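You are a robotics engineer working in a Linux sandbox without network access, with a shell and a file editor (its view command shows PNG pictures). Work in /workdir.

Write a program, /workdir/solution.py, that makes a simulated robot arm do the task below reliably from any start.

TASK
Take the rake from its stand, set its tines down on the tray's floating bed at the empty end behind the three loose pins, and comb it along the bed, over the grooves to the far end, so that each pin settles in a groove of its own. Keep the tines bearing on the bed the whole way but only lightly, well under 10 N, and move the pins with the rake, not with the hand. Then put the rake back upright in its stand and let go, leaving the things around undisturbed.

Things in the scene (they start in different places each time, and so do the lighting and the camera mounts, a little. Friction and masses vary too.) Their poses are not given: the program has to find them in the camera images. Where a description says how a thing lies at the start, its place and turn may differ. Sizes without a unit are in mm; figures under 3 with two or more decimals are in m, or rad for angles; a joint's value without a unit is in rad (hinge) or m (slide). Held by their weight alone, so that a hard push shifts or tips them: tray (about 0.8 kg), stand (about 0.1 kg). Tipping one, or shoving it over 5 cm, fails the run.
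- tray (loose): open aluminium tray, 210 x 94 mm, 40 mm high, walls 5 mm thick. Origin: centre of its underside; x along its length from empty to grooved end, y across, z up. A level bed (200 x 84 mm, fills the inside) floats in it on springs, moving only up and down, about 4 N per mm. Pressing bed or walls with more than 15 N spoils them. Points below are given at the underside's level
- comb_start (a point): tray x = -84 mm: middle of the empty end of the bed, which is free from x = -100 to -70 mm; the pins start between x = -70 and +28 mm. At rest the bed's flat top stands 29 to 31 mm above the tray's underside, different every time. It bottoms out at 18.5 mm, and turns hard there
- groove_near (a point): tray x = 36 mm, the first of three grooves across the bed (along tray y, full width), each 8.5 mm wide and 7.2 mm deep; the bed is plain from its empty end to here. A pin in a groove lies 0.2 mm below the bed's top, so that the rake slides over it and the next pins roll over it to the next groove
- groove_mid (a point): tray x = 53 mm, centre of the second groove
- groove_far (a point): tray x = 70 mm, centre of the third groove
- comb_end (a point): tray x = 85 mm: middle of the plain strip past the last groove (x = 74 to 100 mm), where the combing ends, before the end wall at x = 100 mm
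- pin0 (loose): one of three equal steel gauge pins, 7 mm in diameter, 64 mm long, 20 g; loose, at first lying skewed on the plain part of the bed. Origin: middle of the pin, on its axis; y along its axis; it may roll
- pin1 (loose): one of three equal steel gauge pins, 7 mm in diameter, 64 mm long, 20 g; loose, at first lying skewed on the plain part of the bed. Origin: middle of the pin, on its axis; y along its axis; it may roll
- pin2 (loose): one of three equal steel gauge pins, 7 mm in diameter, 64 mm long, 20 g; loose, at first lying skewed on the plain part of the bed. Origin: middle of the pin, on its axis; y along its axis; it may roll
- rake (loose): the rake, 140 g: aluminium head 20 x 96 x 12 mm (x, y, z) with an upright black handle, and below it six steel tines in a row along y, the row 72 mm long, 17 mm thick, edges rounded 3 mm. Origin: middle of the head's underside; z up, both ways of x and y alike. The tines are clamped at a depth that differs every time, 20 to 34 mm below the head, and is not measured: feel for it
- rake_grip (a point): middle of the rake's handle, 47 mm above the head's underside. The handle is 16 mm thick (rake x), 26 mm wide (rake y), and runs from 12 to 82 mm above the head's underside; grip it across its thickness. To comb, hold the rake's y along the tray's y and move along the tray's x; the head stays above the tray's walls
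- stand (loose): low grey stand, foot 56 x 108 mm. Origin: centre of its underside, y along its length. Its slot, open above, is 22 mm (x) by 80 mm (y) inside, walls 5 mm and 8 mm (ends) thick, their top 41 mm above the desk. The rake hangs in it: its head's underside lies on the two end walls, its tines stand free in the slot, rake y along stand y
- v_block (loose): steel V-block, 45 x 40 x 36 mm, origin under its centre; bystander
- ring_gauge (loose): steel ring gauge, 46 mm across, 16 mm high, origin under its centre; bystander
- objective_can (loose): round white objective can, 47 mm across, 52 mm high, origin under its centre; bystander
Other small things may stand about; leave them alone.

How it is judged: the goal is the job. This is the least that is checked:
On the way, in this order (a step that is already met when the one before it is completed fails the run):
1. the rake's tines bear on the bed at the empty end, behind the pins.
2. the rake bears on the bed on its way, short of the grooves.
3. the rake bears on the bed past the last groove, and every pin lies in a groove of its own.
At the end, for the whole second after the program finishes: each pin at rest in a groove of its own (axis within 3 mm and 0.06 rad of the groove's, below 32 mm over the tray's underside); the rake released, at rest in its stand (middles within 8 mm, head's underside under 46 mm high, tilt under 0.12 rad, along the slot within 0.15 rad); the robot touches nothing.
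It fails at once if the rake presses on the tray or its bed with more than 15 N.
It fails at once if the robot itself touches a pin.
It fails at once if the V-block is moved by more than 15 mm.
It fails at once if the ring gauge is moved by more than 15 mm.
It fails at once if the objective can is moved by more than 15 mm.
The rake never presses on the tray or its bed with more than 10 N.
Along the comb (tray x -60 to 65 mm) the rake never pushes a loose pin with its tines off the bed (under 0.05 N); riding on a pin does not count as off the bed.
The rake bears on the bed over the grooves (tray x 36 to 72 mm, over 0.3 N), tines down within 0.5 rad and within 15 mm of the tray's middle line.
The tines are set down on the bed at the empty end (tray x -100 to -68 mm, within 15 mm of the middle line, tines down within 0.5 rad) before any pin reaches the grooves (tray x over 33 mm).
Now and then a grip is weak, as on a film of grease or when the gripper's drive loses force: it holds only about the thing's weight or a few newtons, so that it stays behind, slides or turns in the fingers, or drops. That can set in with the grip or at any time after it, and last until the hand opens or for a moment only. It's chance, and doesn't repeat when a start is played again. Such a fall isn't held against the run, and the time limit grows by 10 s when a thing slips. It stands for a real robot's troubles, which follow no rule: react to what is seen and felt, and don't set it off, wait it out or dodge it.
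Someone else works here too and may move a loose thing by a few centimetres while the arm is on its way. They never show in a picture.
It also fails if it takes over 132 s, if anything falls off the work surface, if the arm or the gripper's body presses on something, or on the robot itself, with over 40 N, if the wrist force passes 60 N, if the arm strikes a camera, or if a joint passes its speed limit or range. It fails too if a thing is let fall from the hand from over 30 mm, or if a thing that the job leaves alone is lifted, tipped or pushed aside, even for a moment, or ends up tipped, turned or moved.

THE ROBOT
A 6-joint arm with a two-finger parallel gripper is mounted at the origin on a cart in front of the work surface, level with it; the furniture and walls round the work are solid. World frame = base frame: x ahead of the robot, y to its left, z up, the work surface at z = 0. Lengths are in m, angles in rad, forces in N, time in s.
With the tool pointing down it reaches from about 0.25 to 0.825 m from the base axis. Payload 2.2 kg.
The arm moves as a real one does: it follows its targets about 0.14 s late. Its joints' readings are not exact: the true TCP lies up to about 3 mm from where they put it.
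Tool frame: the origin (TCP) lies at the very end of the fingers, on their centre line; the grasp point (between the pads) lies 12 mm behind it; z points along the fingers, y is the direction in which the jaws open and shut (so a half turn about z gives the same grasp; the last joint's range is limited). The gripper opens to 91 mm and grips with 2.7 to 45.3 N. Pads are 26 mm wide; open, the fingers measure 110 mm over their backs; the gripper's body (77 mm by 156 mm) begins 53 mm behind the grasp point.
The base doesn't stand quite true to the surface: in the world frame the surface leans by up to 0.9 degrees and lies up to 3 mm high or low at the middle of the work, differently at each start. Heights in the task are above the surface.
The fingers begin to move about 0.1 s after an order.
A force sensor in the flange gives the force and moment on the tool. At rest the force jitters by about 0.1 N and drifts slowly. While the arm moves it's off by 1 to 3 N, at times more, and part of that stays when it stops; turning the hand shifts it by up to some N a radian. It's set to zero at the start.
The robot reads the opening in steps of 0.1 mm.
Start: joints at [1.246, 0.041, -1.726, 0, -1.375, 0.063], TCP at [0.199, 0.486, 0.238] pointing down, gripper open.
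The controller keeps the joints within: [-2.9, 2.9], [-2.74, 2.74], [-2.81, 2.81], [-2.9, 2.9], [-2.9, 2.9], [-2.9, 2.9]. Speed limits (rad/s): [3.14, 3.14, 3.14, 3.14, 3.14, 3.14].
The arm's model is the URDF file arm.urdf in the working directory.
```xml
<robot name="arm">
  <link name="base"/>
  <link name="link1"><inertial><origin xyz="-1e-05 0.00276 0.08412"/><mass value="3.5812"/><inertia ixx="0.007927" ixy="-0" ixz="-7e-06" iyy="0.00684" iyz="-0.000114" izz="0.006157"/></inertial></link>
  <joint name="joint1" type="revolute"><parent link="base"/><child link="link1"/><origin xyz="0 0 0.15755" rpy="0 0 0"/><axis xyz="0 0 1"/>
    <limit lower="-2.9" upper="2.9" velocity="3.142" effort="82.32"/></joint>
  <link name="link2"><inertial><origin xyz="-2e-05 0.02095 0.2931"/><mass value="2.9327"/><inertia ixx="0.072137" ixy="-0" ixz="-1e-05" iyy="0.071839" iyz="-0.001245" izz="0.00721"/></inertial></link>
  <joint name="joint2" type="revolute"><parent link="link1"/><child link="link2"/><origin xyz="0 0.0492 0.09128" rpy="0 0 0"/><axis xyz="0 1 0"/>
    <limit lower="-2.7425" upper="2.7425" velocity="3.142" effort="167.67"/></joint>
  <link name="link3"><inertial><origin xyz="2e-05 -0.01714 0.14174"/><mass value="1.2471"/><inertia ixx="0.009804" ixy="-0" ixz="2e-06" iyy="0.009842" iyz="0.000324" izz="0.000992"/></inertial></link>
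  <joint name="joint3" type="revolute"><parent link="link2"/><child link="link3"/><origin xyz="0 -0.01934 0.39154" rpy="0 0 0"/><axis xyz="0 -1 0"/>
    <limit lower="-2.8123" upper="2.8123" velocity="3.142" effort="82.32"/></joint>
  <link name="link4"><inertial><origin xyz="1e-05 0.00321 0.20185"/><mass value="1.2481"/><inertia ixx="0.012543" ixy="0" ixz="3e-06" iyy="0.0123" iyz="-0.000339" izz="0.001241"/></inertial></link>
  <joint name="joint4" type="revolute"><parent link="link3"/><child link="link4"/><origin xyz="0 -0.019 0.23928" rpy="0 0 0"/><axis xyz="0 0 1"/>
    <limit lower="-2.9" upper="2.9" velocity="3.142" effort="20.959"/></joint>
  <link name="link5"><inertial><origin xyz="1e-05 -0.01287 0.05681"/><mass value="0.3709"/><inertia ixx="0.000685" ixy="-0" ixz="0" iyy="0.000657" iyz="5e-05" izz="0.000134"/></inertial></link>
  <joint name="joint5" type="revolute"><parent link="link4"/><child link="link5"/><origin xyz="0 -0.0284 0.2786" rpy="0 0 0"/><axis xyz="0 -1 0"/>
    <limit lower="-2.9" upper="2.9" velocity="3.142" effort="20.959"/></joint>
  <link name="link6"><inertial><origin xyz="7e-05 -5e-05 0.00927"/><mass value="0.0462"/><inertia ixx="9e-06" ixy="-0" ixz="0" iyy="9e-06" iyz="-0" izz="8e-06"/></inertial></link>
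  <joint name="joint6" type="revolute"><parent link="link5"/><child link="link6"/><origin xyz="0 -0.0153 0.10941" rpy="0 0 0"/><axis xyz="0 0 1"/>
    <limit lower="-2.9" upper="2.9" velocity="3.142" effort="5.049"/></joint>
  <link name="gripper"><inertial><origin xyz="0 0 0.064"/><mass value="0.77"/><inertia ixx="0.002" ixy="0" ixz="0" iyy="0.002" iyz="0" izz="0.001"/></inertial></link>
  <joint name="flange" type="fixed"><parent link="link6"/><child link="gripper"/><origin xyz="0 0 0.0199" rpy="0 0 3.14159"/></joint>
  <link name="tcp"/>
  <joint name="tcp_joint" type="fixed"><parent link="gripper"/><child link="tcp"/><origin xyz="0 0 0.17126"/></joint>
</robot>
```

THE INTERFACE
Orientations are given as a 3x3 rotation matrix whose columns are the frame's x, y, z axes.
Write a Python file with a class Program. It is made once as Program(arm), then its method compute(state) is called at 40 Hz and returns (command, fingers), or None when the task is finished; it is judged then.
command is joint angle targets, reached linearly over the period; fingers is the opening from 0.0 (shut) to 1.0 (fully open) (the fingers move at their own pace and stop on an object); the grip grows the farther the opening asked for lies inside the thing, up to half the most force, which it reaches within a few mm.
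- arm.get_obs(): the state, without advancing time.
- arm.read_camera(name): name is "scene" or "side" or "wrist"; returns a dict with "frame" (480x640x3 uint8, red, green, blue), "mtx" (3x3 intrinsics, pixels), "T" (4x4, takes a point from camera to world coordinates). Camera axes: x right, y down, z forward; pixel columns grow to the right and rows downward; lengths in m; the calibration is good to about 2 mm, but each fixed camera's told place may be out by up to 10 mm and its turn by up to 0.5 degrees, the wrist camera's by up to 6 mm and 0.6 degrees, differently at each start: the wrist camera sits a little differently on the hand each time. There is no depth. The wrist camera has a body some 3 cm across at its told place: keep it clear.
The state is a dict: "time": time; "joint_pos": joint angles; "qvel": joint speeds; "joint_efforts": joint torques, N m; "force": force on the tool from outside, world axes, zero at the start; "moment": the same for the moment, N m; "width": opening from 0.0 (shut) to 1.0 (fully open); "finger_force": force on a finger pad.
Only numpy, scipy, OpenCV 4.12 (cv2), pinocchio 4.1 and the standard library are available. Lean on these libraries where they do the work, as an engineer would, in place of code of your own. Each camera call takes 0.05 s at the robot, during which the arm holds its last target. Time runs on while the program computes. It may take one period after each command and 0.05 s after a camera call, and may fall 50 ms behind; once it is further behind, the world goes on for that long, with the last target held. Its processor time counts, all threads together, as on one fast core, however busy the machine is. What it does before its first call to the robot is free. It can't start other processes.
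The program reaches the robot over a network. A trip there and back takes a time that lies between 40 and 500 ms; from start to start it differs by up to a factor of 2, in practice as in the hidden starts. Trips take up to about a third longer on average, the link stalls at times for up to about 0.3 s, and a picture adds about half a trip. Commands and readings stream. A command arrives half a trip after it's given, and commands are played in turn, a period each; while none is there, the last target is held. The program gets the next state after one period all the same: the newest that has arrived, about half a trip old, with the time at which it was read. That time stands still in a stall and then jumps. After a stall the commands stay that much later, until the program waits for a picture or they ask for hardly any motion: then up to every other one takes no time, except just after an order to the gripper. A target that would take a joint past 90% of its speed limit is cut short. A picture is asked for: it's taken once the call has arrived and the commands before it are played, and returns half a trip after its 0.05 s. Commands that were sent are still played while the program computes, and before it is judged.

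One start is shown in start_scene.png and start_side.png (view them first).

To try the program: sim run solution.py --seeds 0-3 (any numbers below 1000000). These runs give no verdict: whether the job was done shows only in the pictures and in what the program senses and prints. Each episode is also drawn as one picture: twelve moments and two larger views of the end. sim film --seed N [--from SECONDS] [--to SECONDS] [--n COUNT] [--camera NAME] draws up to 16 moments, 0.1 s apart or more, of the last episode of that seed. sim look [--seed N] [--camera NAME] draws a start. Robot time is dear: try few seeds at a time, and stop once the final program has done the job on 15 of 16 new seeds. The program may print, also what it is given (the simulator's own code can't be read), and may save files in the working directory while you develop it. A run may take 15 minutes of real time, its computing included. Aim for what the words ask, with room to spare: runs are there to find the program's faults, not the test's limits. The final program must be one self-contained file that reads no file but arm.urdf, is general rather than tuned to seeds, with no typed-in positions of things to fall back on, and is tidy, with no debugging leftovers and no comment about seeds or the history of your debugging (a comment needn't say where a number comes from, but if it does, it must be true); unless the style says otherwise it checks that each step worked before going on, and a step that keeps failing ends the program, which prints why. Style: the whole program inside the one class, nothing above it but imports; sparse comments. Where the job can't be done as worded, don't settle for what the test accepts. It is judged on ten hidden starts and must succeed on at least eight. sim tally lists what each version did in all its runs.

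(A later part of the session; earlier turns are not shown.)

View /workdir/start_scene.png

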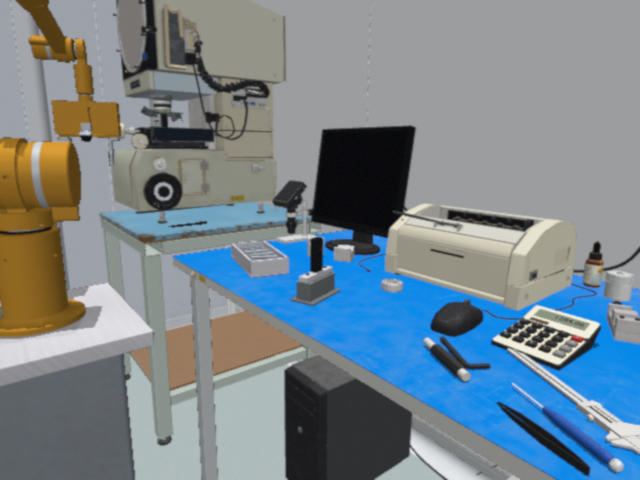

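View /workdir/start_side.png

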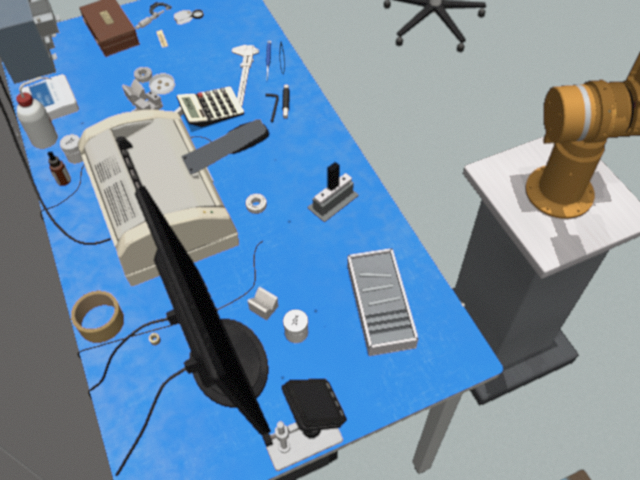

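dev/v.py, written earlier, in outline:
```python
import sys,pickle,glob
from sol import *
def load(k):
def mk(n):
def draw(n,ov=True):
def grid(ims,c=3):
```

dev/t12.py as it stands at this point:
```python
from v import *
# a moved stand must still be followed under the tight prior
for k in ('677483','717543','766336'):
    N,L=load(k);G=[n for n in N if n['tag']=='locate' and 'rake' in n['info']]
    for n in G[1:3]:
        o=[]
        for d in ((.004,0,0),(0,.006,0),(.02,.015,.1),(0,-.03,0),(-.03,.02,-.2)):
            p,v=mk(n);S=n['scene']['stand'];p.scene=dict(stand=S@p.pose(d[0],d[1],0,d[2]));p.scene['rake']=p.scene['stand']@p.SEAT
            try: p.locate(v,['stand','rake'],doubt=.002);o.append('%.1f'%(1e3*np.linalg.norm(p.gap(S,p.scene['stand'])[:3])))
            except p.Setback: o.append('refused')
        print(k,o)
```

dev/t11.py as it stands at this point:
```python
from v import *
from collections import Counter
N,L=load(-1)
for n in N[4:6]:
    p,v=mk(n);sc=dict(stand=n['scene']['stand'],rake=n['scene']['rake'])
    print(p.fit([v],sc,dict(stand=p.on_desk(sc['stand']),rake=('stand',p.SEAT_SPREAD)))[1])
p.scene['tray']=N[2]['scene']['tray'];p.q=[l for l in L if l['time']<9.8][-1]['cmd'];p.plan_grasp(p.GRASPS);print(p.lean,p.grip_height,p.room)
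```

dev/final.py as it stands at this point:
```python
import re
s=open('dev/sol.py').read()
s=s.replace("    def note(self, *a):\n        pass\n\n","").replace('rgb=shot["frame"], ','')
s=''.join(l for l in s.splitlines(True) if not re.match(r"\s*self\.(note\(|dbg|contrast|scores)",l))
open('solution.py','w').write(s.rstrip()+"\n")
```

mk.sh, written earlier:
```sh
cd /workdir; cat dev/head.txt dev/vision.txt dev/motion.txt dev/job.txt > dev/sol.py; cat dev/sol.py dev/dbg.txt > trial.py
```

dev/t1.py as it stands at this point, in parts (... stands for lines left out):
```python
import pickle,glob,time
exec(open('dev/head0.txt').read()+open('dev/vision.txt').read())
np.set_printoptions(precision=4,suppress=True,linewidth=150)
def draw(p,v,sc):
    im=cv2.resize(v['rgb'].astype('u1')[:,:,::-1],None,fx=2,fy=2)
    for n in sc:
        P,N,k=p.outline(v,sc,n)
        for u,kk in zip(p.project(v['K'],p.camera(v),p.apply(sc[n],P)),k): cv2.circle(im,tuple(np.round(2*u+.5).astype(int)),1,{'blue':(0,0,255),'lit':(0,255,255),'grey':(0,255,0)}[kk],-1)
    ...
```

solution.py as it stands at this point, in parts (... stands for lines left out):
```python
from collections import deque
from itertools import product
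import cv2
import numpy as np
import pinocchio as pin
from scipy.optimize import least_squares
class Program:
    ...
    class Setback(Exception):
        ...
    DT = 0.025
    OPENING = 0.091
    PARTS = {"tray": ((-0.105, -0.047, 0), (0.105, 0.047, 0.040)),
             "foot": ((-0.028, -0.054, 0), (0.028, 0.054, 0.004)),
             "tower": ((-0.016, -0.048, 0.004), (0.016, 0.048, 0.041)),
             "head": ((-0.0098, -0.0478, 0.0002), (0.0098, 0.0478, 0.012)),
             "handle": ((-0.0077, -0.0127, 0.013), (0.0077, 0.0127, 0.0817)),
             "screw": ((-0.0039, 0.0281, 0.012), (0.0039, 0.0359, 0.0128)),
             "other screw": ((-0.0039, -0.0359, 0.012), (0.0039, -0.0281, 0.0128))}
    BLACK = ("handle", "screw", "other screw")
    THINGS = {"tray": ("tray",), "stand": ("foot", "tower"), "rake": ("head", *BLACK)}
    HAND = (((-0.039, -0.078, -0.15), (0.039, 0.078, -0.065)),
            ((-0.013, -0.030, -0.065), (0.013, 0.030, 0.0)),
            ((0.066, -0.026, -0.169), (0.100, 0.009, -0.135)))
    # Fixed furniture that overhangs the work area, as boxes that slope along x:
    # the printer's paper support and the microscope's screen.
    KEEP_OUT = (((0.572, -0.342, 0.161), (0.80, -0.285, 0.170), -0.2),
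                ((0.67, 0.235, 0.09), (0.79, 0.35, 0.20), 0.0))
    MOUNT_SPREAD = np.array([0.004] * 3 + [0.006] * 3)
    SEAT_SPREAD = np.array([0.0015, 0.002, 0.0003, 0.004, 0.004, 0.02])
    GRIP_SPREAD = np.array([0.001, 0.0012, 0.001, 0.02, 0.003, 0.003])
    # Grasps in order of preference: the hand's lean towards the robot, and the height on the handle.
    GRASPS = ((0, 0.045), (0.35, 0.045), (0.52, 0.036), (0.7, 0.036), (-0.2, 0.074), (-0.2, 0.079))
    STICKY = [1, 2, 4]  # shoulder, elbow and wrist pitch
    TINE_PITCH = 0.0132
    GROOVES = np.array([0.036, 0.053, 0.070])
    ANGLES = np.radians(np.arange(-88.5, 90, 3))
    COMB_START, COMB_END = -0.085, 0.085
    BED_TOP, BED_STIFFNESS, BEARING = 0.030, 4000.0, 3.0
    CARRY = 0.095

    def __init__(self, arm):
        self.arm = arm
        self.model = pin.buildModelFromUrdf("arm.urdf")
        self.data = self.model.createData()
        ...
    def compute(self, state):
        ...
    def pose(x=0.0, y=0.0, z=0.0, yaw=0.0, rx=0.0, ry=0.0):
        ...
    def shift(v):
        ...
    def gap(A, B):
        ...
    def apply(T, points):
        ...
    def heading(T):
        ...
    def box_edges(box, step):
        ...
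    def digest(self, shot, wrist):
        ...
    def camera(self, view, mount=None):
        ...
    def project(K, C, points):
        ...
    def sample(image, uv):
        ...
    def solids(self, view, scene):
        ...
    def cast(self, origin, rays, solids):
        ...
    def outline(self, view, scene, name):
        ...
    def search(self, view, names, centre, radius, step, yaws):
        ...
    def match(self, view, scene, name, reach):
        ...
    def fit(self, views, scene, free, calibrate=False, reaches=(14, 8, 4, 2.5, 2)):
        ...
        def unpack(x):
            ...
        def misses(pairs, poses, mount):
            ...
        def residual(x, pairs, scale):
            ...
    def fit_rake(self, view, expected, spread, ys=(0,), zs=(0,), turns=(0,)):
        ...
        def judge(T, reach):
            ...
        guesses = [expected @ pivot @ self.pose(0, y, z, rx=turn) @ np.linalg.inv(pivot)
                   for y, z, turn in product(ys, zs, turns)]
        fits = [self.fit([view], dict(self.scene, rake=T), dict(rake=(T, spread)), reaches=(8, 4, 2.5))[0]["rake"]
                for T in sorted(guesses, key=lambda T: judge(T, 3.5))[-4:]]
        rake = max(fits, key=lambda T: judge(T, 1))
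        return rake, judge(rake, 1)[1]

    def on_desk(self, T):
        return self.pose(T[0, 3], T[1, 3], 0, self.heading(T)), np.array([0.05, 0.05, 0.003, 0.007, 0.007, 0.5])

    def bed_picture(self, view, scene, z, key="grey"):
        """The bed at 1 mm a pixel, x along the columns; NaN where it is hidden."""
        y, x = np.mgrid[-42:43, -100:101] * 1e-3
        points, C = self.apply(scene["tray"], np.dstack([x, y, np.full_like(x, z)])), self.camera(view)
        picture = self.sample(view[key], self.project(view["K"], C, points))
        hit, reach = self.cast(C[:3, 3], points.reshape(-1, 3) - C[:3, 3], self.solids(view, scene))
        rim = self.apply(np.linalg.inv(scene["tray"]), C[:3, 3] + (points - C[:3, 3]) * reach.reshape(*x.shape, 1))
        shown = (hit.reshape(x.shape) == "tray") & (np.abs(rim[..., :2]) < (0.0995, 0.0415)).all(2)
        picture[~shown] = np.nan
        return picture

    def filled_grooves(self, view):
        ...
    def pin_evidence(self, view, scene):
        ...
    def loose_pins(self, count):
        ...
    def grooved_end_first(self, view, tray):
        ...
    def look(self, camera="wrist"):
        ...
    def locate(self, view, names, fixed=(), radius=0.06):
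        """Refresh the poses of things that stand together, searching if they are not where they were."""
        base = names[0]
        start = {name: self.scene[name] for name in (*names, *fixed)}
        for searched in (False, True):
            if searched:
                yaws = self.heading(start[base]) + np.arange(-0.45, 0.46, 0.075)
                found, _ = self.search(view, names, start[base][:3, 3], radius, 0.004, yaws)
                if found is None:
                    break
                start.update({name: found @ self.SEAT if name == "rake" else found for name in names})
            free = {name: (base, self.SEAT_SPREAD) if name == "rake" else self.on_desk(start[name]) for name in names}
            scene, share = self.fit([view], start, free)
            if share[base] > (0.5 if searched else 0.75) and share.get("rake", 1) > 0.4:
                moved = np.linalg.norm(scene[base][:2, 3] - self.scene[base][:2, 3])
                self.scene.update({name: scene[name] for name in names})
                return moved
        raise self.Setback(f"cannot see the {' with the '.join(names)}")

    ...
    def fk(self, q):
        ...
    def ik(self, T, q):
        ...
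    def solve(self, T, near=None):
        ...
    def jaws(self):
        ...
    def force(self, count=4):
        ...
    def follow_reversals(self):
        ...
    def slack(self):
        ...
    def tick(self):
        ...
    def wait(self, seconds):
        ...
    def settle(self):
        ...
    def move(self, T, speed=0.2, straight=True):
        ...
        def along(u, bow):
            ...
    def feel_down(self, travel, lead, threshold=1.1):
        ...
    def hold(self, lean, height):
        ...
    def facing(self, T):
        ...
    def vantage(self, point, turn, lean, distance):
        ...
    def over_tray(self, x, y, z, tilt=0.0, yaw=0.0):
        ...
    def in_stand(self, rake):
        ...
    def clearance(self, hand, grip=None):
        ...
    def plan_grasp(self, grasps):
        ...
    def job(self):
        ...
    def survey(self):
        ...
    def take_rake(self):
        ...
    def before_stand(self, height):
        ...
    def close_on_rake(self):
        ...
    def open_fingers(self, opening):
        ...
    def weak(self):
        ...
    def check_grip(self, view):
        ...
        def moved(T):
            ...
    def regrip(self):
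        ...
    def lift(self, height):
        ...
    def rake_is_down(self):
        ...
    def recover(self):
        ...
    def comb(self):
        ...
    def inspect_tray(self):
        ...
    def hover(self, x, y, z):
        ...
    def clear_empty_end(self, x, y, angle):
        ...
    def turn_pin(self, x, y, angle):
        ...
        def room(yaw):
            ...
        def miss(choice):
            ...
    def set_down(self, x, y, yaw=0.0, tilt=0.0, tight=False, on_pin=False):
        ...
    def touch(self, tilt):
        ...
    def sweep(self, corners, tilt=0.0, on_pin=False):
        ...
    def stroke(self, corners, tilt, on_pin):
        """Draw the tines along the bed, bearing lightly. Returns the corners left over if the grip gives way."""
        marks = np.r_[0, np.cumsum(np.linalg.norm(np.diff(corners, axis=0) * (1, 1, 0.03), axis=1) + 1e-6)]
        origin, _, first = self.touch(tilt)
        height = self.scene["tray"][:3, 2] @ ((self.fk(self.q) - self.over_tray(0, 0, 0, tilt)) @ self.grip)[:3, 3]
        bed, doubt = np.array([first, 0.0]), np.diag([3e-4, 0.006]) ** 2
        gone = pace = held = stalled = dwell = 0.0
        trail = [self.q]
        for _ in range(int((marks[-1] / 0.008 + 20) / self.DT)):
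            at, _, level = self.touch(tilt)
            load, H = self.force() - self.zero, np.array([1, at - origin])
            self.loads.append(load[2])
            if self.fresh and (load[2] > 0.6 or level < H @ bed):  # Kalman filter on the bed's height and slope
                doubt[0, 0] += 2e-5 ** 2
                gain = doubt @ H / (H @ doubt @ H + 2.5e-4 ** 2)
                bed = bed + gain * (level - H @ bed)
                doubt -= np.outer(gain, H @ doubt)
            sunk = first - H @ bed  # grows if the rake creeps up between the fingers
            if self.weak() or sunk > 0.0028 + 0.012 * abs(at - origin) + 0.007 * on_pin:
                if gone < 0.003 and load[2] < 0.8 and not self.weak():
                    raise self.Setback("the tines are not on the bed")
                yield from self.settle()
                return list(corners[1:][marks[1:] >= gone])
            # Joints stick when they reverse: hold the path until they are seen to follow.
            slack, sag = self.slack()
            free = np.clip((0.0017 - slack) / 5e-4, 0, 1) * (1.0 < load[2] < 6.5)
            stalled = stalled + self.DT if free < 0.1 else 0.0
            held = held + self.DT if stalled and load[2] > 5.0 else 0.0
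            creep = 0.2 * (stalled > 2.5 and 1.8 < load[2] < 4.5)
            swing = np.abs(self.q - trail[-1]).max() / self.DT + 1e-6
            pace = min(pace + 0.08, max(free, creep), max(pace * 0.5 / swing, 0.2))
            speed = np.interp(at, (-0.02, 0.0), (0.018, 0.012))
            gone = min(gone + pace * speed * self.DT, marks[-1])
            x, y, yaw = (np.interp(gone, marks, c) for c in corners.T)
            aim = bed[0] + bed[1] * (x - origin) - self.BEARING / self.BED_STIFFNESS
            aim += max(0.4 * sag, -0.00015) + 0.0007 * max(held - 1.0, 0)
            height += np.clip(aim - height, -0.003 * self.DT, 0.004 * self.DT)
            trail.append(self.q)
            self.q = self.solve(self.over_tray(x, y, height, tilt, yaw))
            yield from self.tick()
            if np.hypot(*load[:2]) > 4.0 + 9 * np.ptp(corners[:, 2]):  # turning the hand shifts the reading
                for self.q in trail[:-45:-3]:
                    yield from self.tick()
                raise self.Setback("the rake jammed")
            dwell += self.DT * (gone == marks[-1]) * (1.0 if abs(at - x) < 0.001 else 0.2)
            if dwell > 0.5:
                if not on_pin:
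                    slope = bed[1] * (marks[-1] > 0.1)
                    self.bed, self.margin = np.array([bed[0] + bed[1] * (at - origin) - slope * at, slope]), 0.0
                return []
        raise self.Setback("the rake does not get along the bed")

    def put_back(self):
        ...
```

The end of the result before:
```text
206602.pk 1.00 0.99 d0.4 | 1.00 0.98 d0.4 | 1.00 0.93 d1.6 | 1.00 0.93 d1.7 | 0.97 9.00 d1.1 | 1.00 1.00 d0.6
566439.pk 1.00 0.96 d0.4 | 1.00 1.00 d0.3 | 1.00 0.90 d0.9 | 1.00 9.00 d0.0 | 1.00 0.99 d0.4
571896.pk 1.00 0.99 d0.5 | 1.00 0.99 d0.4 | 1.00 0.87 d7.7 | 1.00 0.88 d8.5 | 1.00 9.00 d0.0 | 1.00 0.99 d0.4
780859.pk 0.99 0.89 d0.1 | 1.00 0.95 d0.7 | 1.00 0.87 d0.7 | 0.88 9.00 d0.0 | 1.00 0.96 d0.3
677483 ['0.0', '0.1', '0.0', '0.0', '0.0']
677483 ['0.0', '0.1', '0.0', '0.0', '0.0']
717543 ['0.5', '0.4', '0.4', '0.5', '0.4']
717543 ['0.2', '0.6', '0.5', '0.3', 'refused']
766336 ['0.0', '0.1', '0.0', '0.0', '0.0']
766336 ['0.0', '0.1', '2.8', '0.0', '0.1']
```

```bash
cd /workdir && cat > dev/t13.py <<'E'
from v import *
N,L=load('571896');G=[n for n in N if n['tag']=='locate' and 'rake' in n['info']];ims=[]
for n in G[:3]: print(n['t'],n['scene']['stand'][:3,3])
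n=G[2]
for S in (G[1]['scene']['stand'],n['scene']['stand']):
    p,v=mk(n);p.scene=dict(stand=S,rake=S@p.SEAT);p.note=lambda *a:print(a[3]);p.locate(v,['stand','rake'],doubt=.002);print(p.scene['stand'][:3,3],p.scene['rake'][:3,3])
    ims.append(cv2.resize(draw(dict(n,scene=p.scene))[120:440,180:500],None,fx=2.5,fy=2.5))
cv2.imwrite('/tmp/a.png',grid(ims,2))
E
python dev/t13.py
```

View /tmp/a.png

```text
10.35 [ 0.5828 -0.3419 -0.0088]
11.875 [ 0.5826 -0.3412 -0.0078]
14.9 [ 0.5837 -0.342  -0.0109]
{'stand': 1.0, 'rake': 0.8829787234042553}
[ 0.5837 -0.3407 -0.0032] [ 0.5838 -0.3421  0.0378]
{'stand': 1.0, 'rake': 0.8723404255319149}
[ 0.5843 -0.341  -0.0033] [ 0.5838 -0.3421  0.0376]
```

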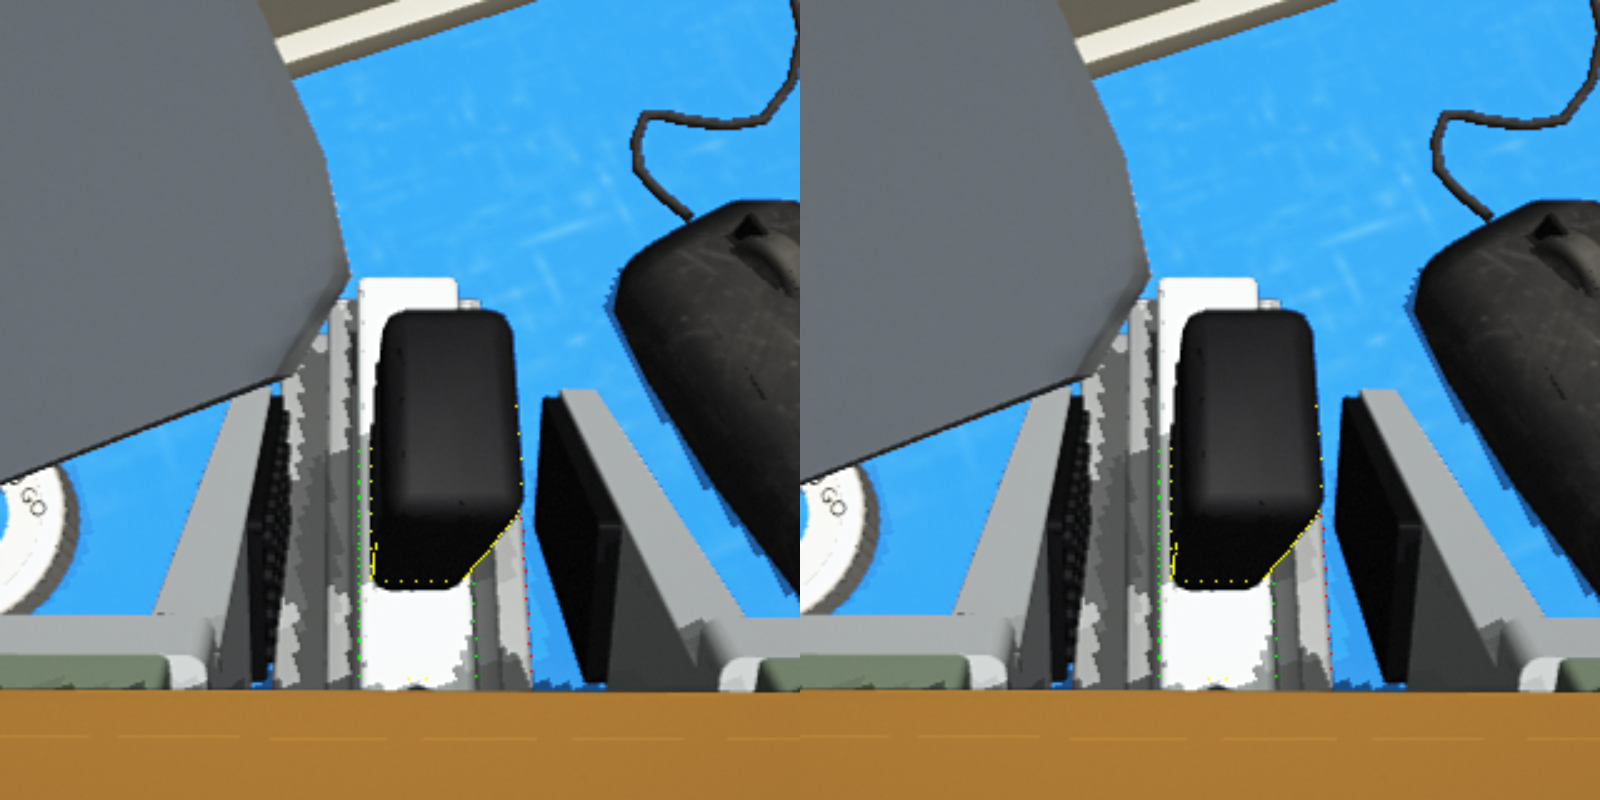

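```bash
cd /workdir && python - <<'E'
v=open('dev/vision.txt').read()
old=v[v.index('    def on_desk'):v.index('    def bed_picture')]
v=v.replace(old,'''    def on_desk(self, T):
        return self.pose(T[0, 3], T[1, 3], 0, self.heading(T)), np.array([0.05, 0.05, 0.003, 0.007, 0.007, 0.5])

''')
open('dev/vision.txt','w').write(v)
m=open('dev/motion.txt').read()
m=m.replace("fixed=(), doubt=0.05):","fixed=(), known=False):").replace("free[base] = self.on_desk(start[base], doubt)","free[base] = (start[base], self.KNOWN_SPREAD) if known and not searched else self.on_desk(start[base])")
open('dev/motion.txt','w').write(m)
j=open('dev/job.txt').read()
j=j.replace("pair, doubt=0.002)","pair, known=True)")
open('dev/job.txt','w').write(j)
h=open('dev/head.txt').read()
h=h.replace("    SEAT_SPREAD","    KNOWN_SPREAD = np.array([0.003, 0.003, 0.001, 0.005, 0.005, 0.03])\n    SEAT_SPREAD",1)
h=h.replace("((0, 0, 0), np.subtract(hi, lo)))","((0, 0.005, 0), np.subtract(hi, lo)))")
open('dev/head.txt','w').write(h)
E
sh dev/mk.sh; sed -i 's/doubt=.002/known=True/' dev/t12.py dev/t13.py; python dev/t12.py; python dev/t13.py; python dev/t11.py; python dev/final.py; awk 'length>120{print FNR": "length}' solution.py; sim run solution.py --seeds 403,5 | grep -v drawn
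```

```text
677483 ['0.1', '0.1', '0.0', '0.0', '0.0']
677483 ['0.1', '0.1', '0.0', '0.0', '0.0']
717543 ['0.5', '0.5', '0.5', '0.5', '0.5']
717543 ['0.2', '0.2', '0.2', '0.2', 'refused']
766336 ['0.0', '0.0', '0.0', '0.0', '0.0']
766336 ['0.1', '0.1', '0.0', '0.0', '0.1']
10.35 [ 0.5828 -0.3419 -0.0088]
11.875 [ 0.5826 -0.3412 -0.0078]
14.9 [ 0.5837 -0.342  -0.0109]
{'stand': 1.0, 'rake': 0.8804347826086957}
[ 0.5838 -0.3415 -0.0078] [ 0.5841 -0.3422  0.0332]
{'stand': 1.0, 'rake': 0.9032258064516129}
[ 0.5838 -0.342  -0.0105] [ 0.5841 -0.3422  0.0305]
{'stand': 1.0, 'rake': 0.9895287958115183}
{'stand': 1.0, 'rake': 0.8301886792452831}
0.35 0.045 0.008
seed 403: ran (62.81 s, 3.5 s of it while the program computed)
  peaks (forces smoothed over 0.04 s; joint_speed as a share of its limit): {'wrist_N': 9.32, 'joint_speed': 0.59}
  printed:
    done: grooves filled, bearing 1.0 to 4.7 N, rake in its stand
seed 5: ran (83.13 s, 6.74 s of it while the program computed)
  peaks (forces smoothed over 0.04 s; joint_speed as a share of its limit): {'wrist_N': 6.92, 'joint_speed': 0.59}
  printed:
    60.6 s: the rake has slipped in the fingers
    done: grooves filled, bearing 1.2 to 5.2 N, rake in its stand
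2 run
```

```bash
cd /workdir && sim film --seed 5 --from 22 --to 66 --n 12 --camera wrist; cp $(ls -t pics/part*_5.png | head -1) /tmp/a.png; python - <<'E'
import sys;sys.path.insert(0,'dev')
from v import *
for f in sorted(glob.glob('dev/d/r*'))[-16:]:
    N,L=pickle.load(open(f,'rb'));D=np.array([l['dbg'] for l in L if l['dbg'] is not None]).reshape(-1,9);D=D[(D[:,0]>-.06)&(D[:,2]==0)]
    if len(D): print(f[-9:],np.percentile(D[:,8],[0,1,50,99,100]).round(1))
E
```

View /tmp/a.png

```text
picture: /workdir/pics/part_6_5.png
714004.pk [2.1 2.3 2.9 5.  5. ]
766929.pk [2.1 2.2 2.8 3.5 3.7]
714509.pk [2.3 2.5 3.  3.4 3.4]
717543.pk [1.  1.1 3.3 4.8 5. ]
766336.pk [1.5 1.8 2.5 3.4 3.4]
931263.pk [1.2 1.3 2.7 3.4 3.6]
018735.pk [2.3 2.3 2.9 3.4 3.6]
677483.pk [2.4 2.5 3.  3.8 3.9]
068380.pk [1.5 1.6 2.8 3.4 3.5]
346438.pk [1.5 1.6 2.8 4.3 4.3]
578976.pk [0.7 0.9 2.7 3.3 3.5]
```

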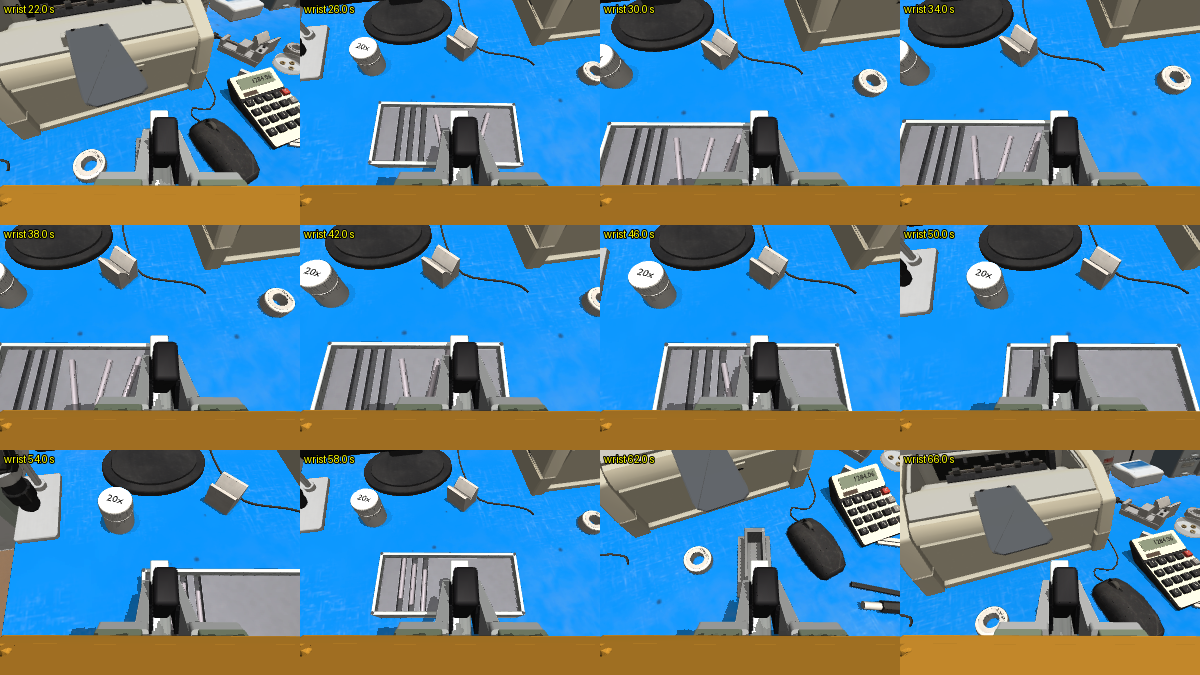

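```bash
cd /workdir && sed -i 's/0.030, 4000.0, 3.0/0.030, 4000.0, 3.4/' dev/head.txt && sed -i 's/stalled and load\[2\] > 5.0/stalled and load[2] > 5.5/' dev/job.txt && sh dev/mk.sh && python dev/final.py && md5sum solution.py && grep -n "#" solution.py; grep -n "note\|dbg\|seed" solution.py; sim run solution.py --seeds 500-507 | grep -v drawn
```

```text
c1cc0c2cc52f53f5ed9910f2e99fcd9b  solution.py
30:    # Fixed furniture that overhangs the work area, as boxes that slope along x:
31:    # the printer's paper support and the microscope's screen.
38:    # Grasps in order of preference: the hand's lean towards the robot, and the height on the handle.
40:    STICKY = [1, 2, 4]  # shoulder, elbow and wrist pitch
65:        self.eye, self.mount = np.eye(4), np.eye(4)  # wrist camera: told place on the hand, and its correction
68:        self.grip = self.taken = None  # the rake's pose in the hand: now, and as it was taken
69:        self.margin = 0.0  # extra doubt about the height of the tines, after a slip
70:        self.room = 0.0  # the planned grasp's distance from the furniture
72:        self.way_out = []  # poses of the rake in the stand's frame, from its seat to the open
73:        self.bed = None  # the rake's height in the tray's frame as its tines touch: at x = 0, and slope
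74:        self.zero = np.zeros(3)  # the force reading with the rake hanging free
77:        self.way = np.ones(3)  # the direction in which each sticky joint last moved
100:    # ---------------------------------------------------------------- geometry
146:    # ------------------------------------------------------------------ vision
150:        # Glare lays a blurred copy over the picture; the darkest pixels tell how strong it is.
157:        body = np.median(blue[360:, 220:440], axis=1) < -0.2  # the orange gripper fills the wrist camera's last rows
209:        flank = (parts == "head") & (along[:, 0] == 0)  # the head's ends show two edges, easily confused
307:            found, sought = ((n[:, 1] ** 2 + 0.15).sum() for n in (found, sought))  # edges across the slide tell most
344:        picture = picture @ np.float32([[1 / 3, 1, 0], [1 / 3, -1, -1], [1 / 3, 0, 1]])  # brightness and two tints
346:        picture[:, 127:180, 0] += (closed - picture[..., 0])[:, 127:180]  # fill in the grooves
352:            # A pin is a little brighter than the bed on both sides; a gap between shadows is much brighter.
407:    # ------------------------------------------------------------------ motion
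515:            if idle > 1.5:  # a stuck joint takes up the whole lead
523:    # -------------------------------------------------------------- hand poses
587:    # --------------------------------------------------------------------- job
776:                if not self.touched:  # the plain end gives the bed's height, to tell it from the pin's
801:        if self.suspect:  # it may still have been sliding
813:        # The tine goes down as near the pin's rear end as the gap to the end wall allows.
833:        # The pin slides freely between the tines, so they only ever move across it.
900:            if self.fresh and (load[2] > 0.6 or level < H @ bed):  # Kalman filter on the bed's height and slope
905:            sunk = first - H @ bed  # grows if the rake creeps up between the fingers
911:            # Joints stick when they reverse: hold the path until they are seen to follow.
928:            if np.hypot(*load[:2]) > 4.0 + 9 * np.ptp(corners[:, 2]):  # turning the hand shifts the reading
seed 500: ran (58.15 s, 3.18 s of it while the program computed)
  peaks (forces smoothed over 0.04 s; joint_speed as a share of its limit): {'wrist_N': 8.74, 'joint_speed': 0.59}
  printed:
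    done: grooves filled, bearing 1.4 to 5.2 N, rake in its stand
seed 501: ran (64.04 s, 3.18 s of it while the program computed)
  peaks (forces smoothed over 0.04 s; joint_speed as a share of its limit): {'wrist_N': 8.28, 'joint_speed': 0.59}
  printed:
    done: grooves filled, bearing 0.9 to 5.6 N, rake in its stand
seed 502: ran (97.02 s, 3.57 s of it while the program computed)
  peaks (forces smoothed over 0.04 s; joint_speed as a share of its limit): {'wrist_N': 7.71, 'joint_speed': 0.6}
  printed:
    done: grooves filled, bearing 1.2 to 6.0 N, rake in its stand
seed 503: ran (58.78 s, 3.08 s of it while the program computed)
  peaks (forces smoothed over 0.04 s; joint_speed as a share of its limit): {'wrist_N': 11.57, 'joint_speed': 0.58}
  printed:
    done: grooves filled, bearing 1.3 to 5.0 N, rake in its stand
seed 504: ran (122.26 s, 4.42 s of it while the program computed)
  peaks (forces smoothed over 0.04 s; joint_speed as a share of its limit): {'wrist_N': 12.05, 'joint_speed': 0.59}
  printed:
    done: grooves filled, bearing 1.1 to 5.5 N, rake in its stand
seed 505: ran (68.18 s, 4.6 s of it while the program computed)
  peaks (forces smoothed over 0.04 s; joint_speed as a share of its limit): {'wrist_N': 8.93, 'joint_speed': 0.59}
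  printed:
    19.7 s: the rake has slipped in the fingers
    done: grooves filled, bearing 1.3 to 5.0 N, rake in its stand
seed 506: ran (54.73 s, 3.35 s of it while the program computed)
  peaks (forces smoothed over 0.04 s; joint_speed as a share of its limit): {'wrist_N': 8.45, 'joint_speed': 0.59}
  printed:
    done: grooves filled, bearing 1.2 to 5.2 N, rake in its stand
seed 507: ran (63.98 s, 3.43 s of it while the program computed)
  peaks (forces smoothed over 0.04 s; joint_speed as a share of its limit): {'wrist_N': 7.47, 'joint_speed': 0.59}
  printed:
    done: grooves filled, bearing 1.2 to 4.9 N, rake in its stand
8 run
```

```bash
cd /workdir && sim run solution.py --seeds 508-515 | grep -v drawn; sim film --seed 505 --from 15 --to 30 --n 12 --camera wrist; cp $(ls -t pics/part*_505.png | head -1) /tmp/b.png; python - <<'E'
import cv2,glob,numpy as np,os
ims=[cv2.resize(cv2.imread(max(glob.glob(f'pics/film_*_{s}.png'),key=os.path.getmtime))[700:1100,780:1130],None,fx=1.35,fy=1.35,interpolation=cv2.INTER_CUBIC) for s in range(500,516)]
for s,i in zip(range(500,516),ims): cv2.putText(i,str(s),(5,25),0,.9,(0,255,255),2)
cv2.imwrite('/tmp/a.png',np.vstack([np.hstack(ims[i:i+4]) for i in range(0,16,4)]))
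E
```

View /tmp/a.png

View /tmp/b.png

```text
seed 508: ran (57.38 s, 3.39 s of it while the program computed)
  peaks (forces smoothed over 0.04 s; joint_speed as a share of its limit): {'wrist_N': 12.03, 'joint_speed': 0.6}
  printed:
    done: grooves filled, bearing 1.2 to 5.1 N, rake in its stand
seed 509: ran (88.44 s, 3.73 s of it while the program computed)
  peaks (forces smoothed over 0.04 s; joint_speed as a share of its limit): {'wrist_N': 7.93, 'joint_speed': 0.6}
  printed:
    stopped: the rake is back, but not every pin lies in a groove
seed 510: ran (58.91 s, 3.17 s of it while the program computed)
  peaks (forces smoothed over 0.04 s; joint_speed as a share of its limit): {'wrist_N': 8.0, 'joint_speed': 0.6}
  printed:
    done: grooves filled, bearing 1.2 to 4.9 N, rake in its stand
seed 511: ran (63.14 s, 3.27 s of it while the program computed)
  peaks (forces smoothed over 0.04 s; joint_speed as a share of its limit): {'wrist_N': 7.2, 'joint_speed': 0.6}
  printed:
    done: grooves filled, bearing 1.2 to 4.9 N, rake in its stand
seed 512: ran (68.8 s, 3.82 s of it while the program computed)
  peaks (forces smoothed over 0.04 s; joint_speed as a share of its limit): {'wrist_N': 8.94, 'joint_speed': 0.58}
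  printed:
    done: grooves filled, bearing 1.1 to 4.8 N, rake in its stand
seed 513: ran (55.91 s, 4.7 s of it while the program computed)
  peaks (forces smoothed over 0.04 s; joint_speed as a share of its limit): {'wrist_N': 10.03, 'joint_speed': 0.59}
  printed:
    done: grooves filled, bearing 1.2 to 5.1 N, rake in its stand
seed 514: ran (91.03 s, 3.9 s of it while the program computed)
  peaks (forces smoothed over 0.04 s; joint_speed as a share of its limit): {'wrist_N': 8.64, 'joint_speed': 0.59}
  printed:
    done: grooves filled, bearing 1.2 to 5.4 N, rake in its stand
seed 515: ran (57.14 s, 3.45 s of it while the program computed)
  peaks (forces smoothed over 0.04 s; joint_speed as a share of its limit): {'wrist_N': 8.82, 'joint_speed': 0.6}
  printed:
    done: grooves filled, bearing 1.1 to 5.3 N, rake in its stand
8 run
picture: /workdir/pics/part_7_505.png
```

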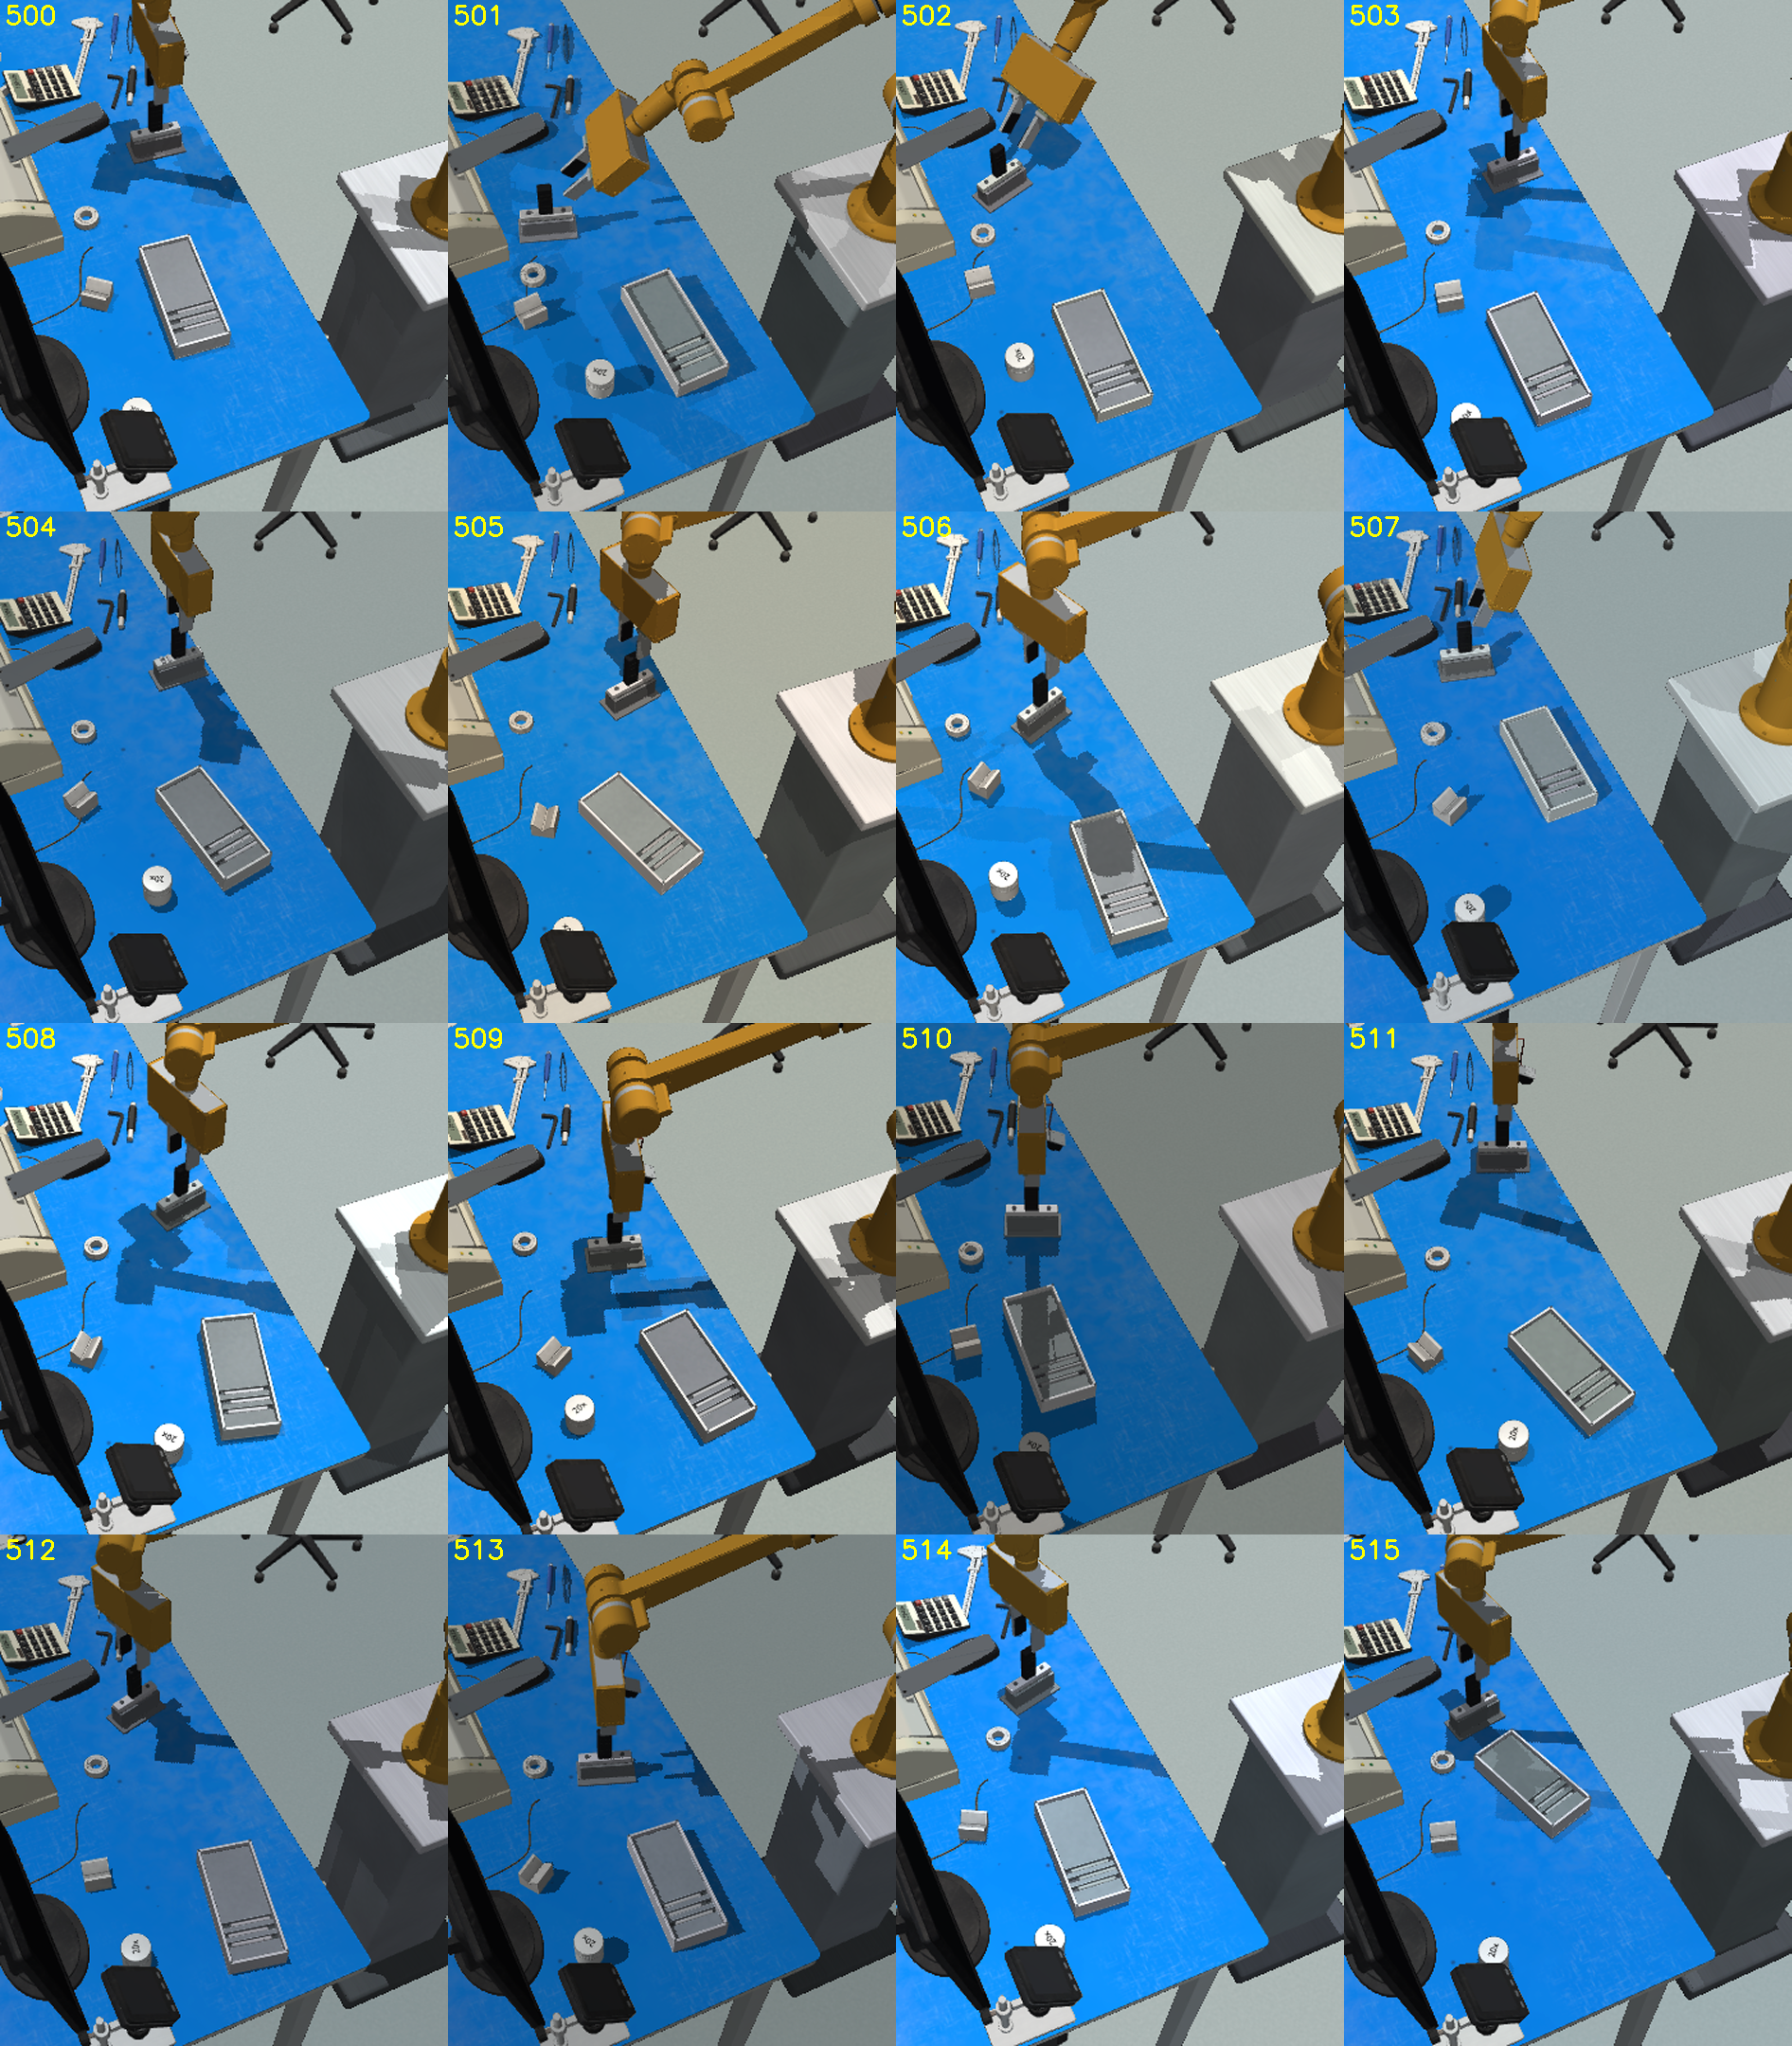

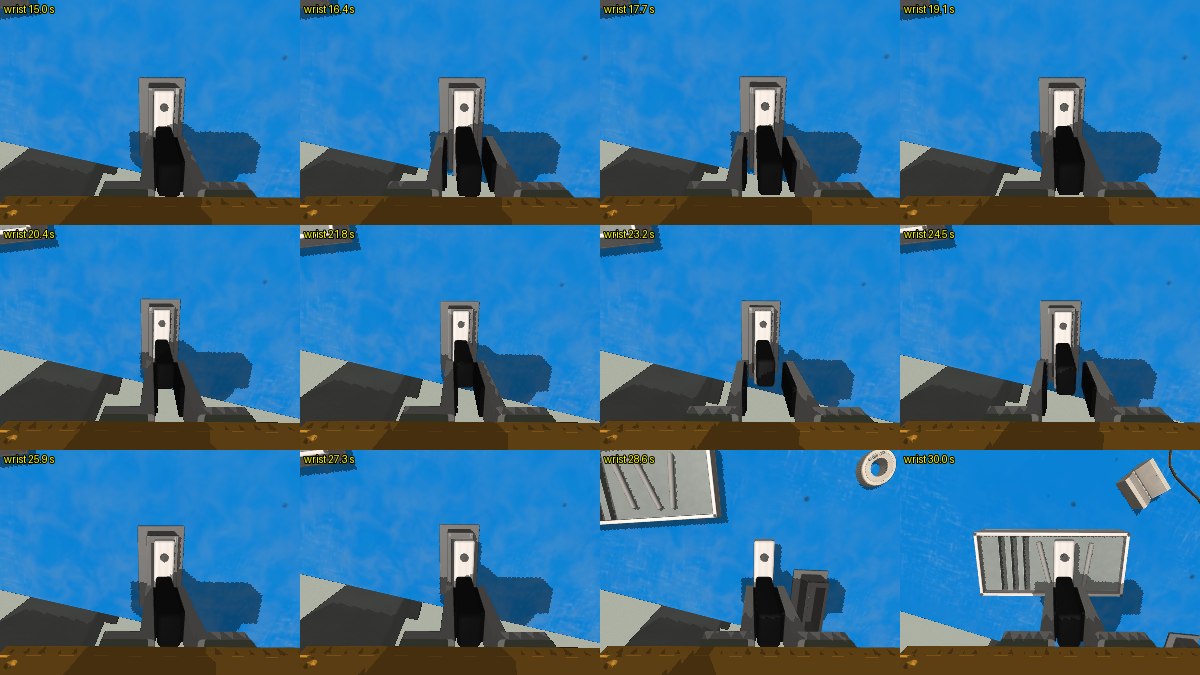

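```bash
cd /workdir && sim film --seed 509 --from 46 --to 48 --n 1 --camera wrist; cp $(ls -t pics/part*_509.png | head -1) /tmp/a.png; sim film --seed 509 --from 42 --to 82 --n 16 --camera wrist; cp $(ls -t pics/part*_509.png | head -1) /tmp/b.png; sim tally | tail -15; md5sum solution.py
```

View /tmp/b.png

```text
picture: /workdir/pics/part_8_509.png
picture: /workdir/pics/part_9_509.png
versions 1-16: 41 runs
version 17, short.py: 1 runs, on seeds 201; peak wrist force 7 N, highest fall 0 mm, largest shift of a thing to be left alone 0 mm
version 18, trial.py: 1 runs, on seeds 201; peak wrist force 9 N, highest fall 2 mm, largest shift of a thing to be left alone 0 mm
version 19, solution.py: 6 runs, on seeds 210-215; peak wrist force 11 N, highest fall 3 mm, largest shift of a thing to be left alone 0 mm
version 20, trial.py: 1 runs, on seeds 212; peak wrist force 8 N, highest fall 2 mm, largest shift of a thing to be left alone 0 mm
version 21, trial.py: 1 runs, on seeds 212; peak wrist force 7 N, highest fall 2 mm, largest shift of a thing to be left alone 0 mm
version 22, trial.py: 1 runs, on seeds 212; peak wrist force 7 N, highest fall 2 mm, largest shift of a thing to be left alone 0 mm
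version 23, solution.py: 6 runs, on seeds 300-305; peak wrist force 10 N, highest fall 2 mm, largest shift of a thing to be left alone 0 mm
version 24, solution.py: 6 runs, on seeds 400-405; peak wrist force 11 N, highest fall 3 mm, largest shift of a thing to be left alone 0 mm
version 25, short.py: 1 runs, on seeds 403; peak wrist force 2 N, highest fall 0 mm, largest shift of a thing to be left alone 0 mm
version 26, short.py: 1 runs, on seeds 403; peak wrist force 2 N, highest fall 0 mm, largest shift of a thing to be left alone 0 mm
version 27, solution.py: 2 runs, on seeds 5,403; peak wrist force 9 N, highest fall 3 mm, largest shift of a thing to be left alone 0 mm
version 28, solution.py as it stands: 16 runs, on seeds 500-515; peak wrist force 12 N, highest fall 3 mm, largest shift of a thing to be left alone 0 mm
c1cc0c2cc52f53f5ed9910f2e99fcd9b  solution.py
```

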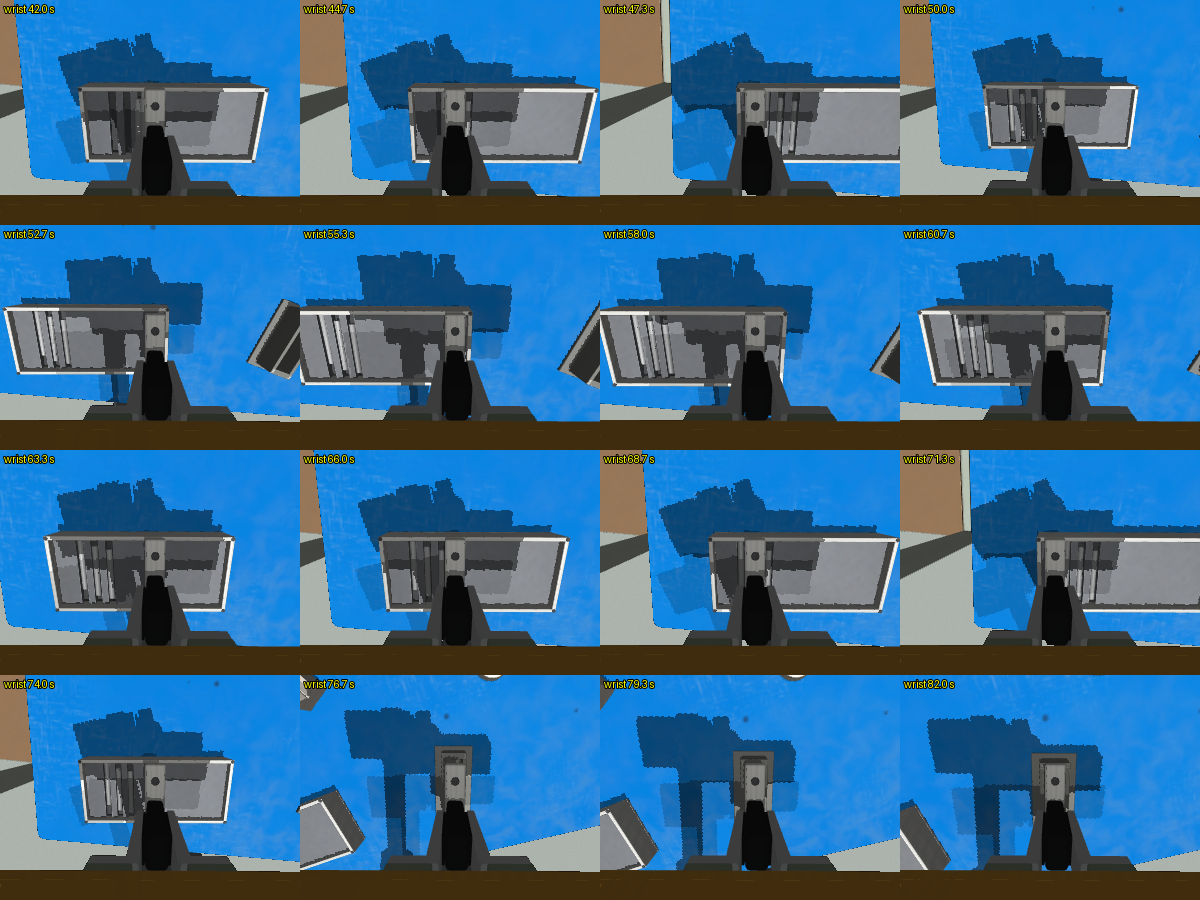

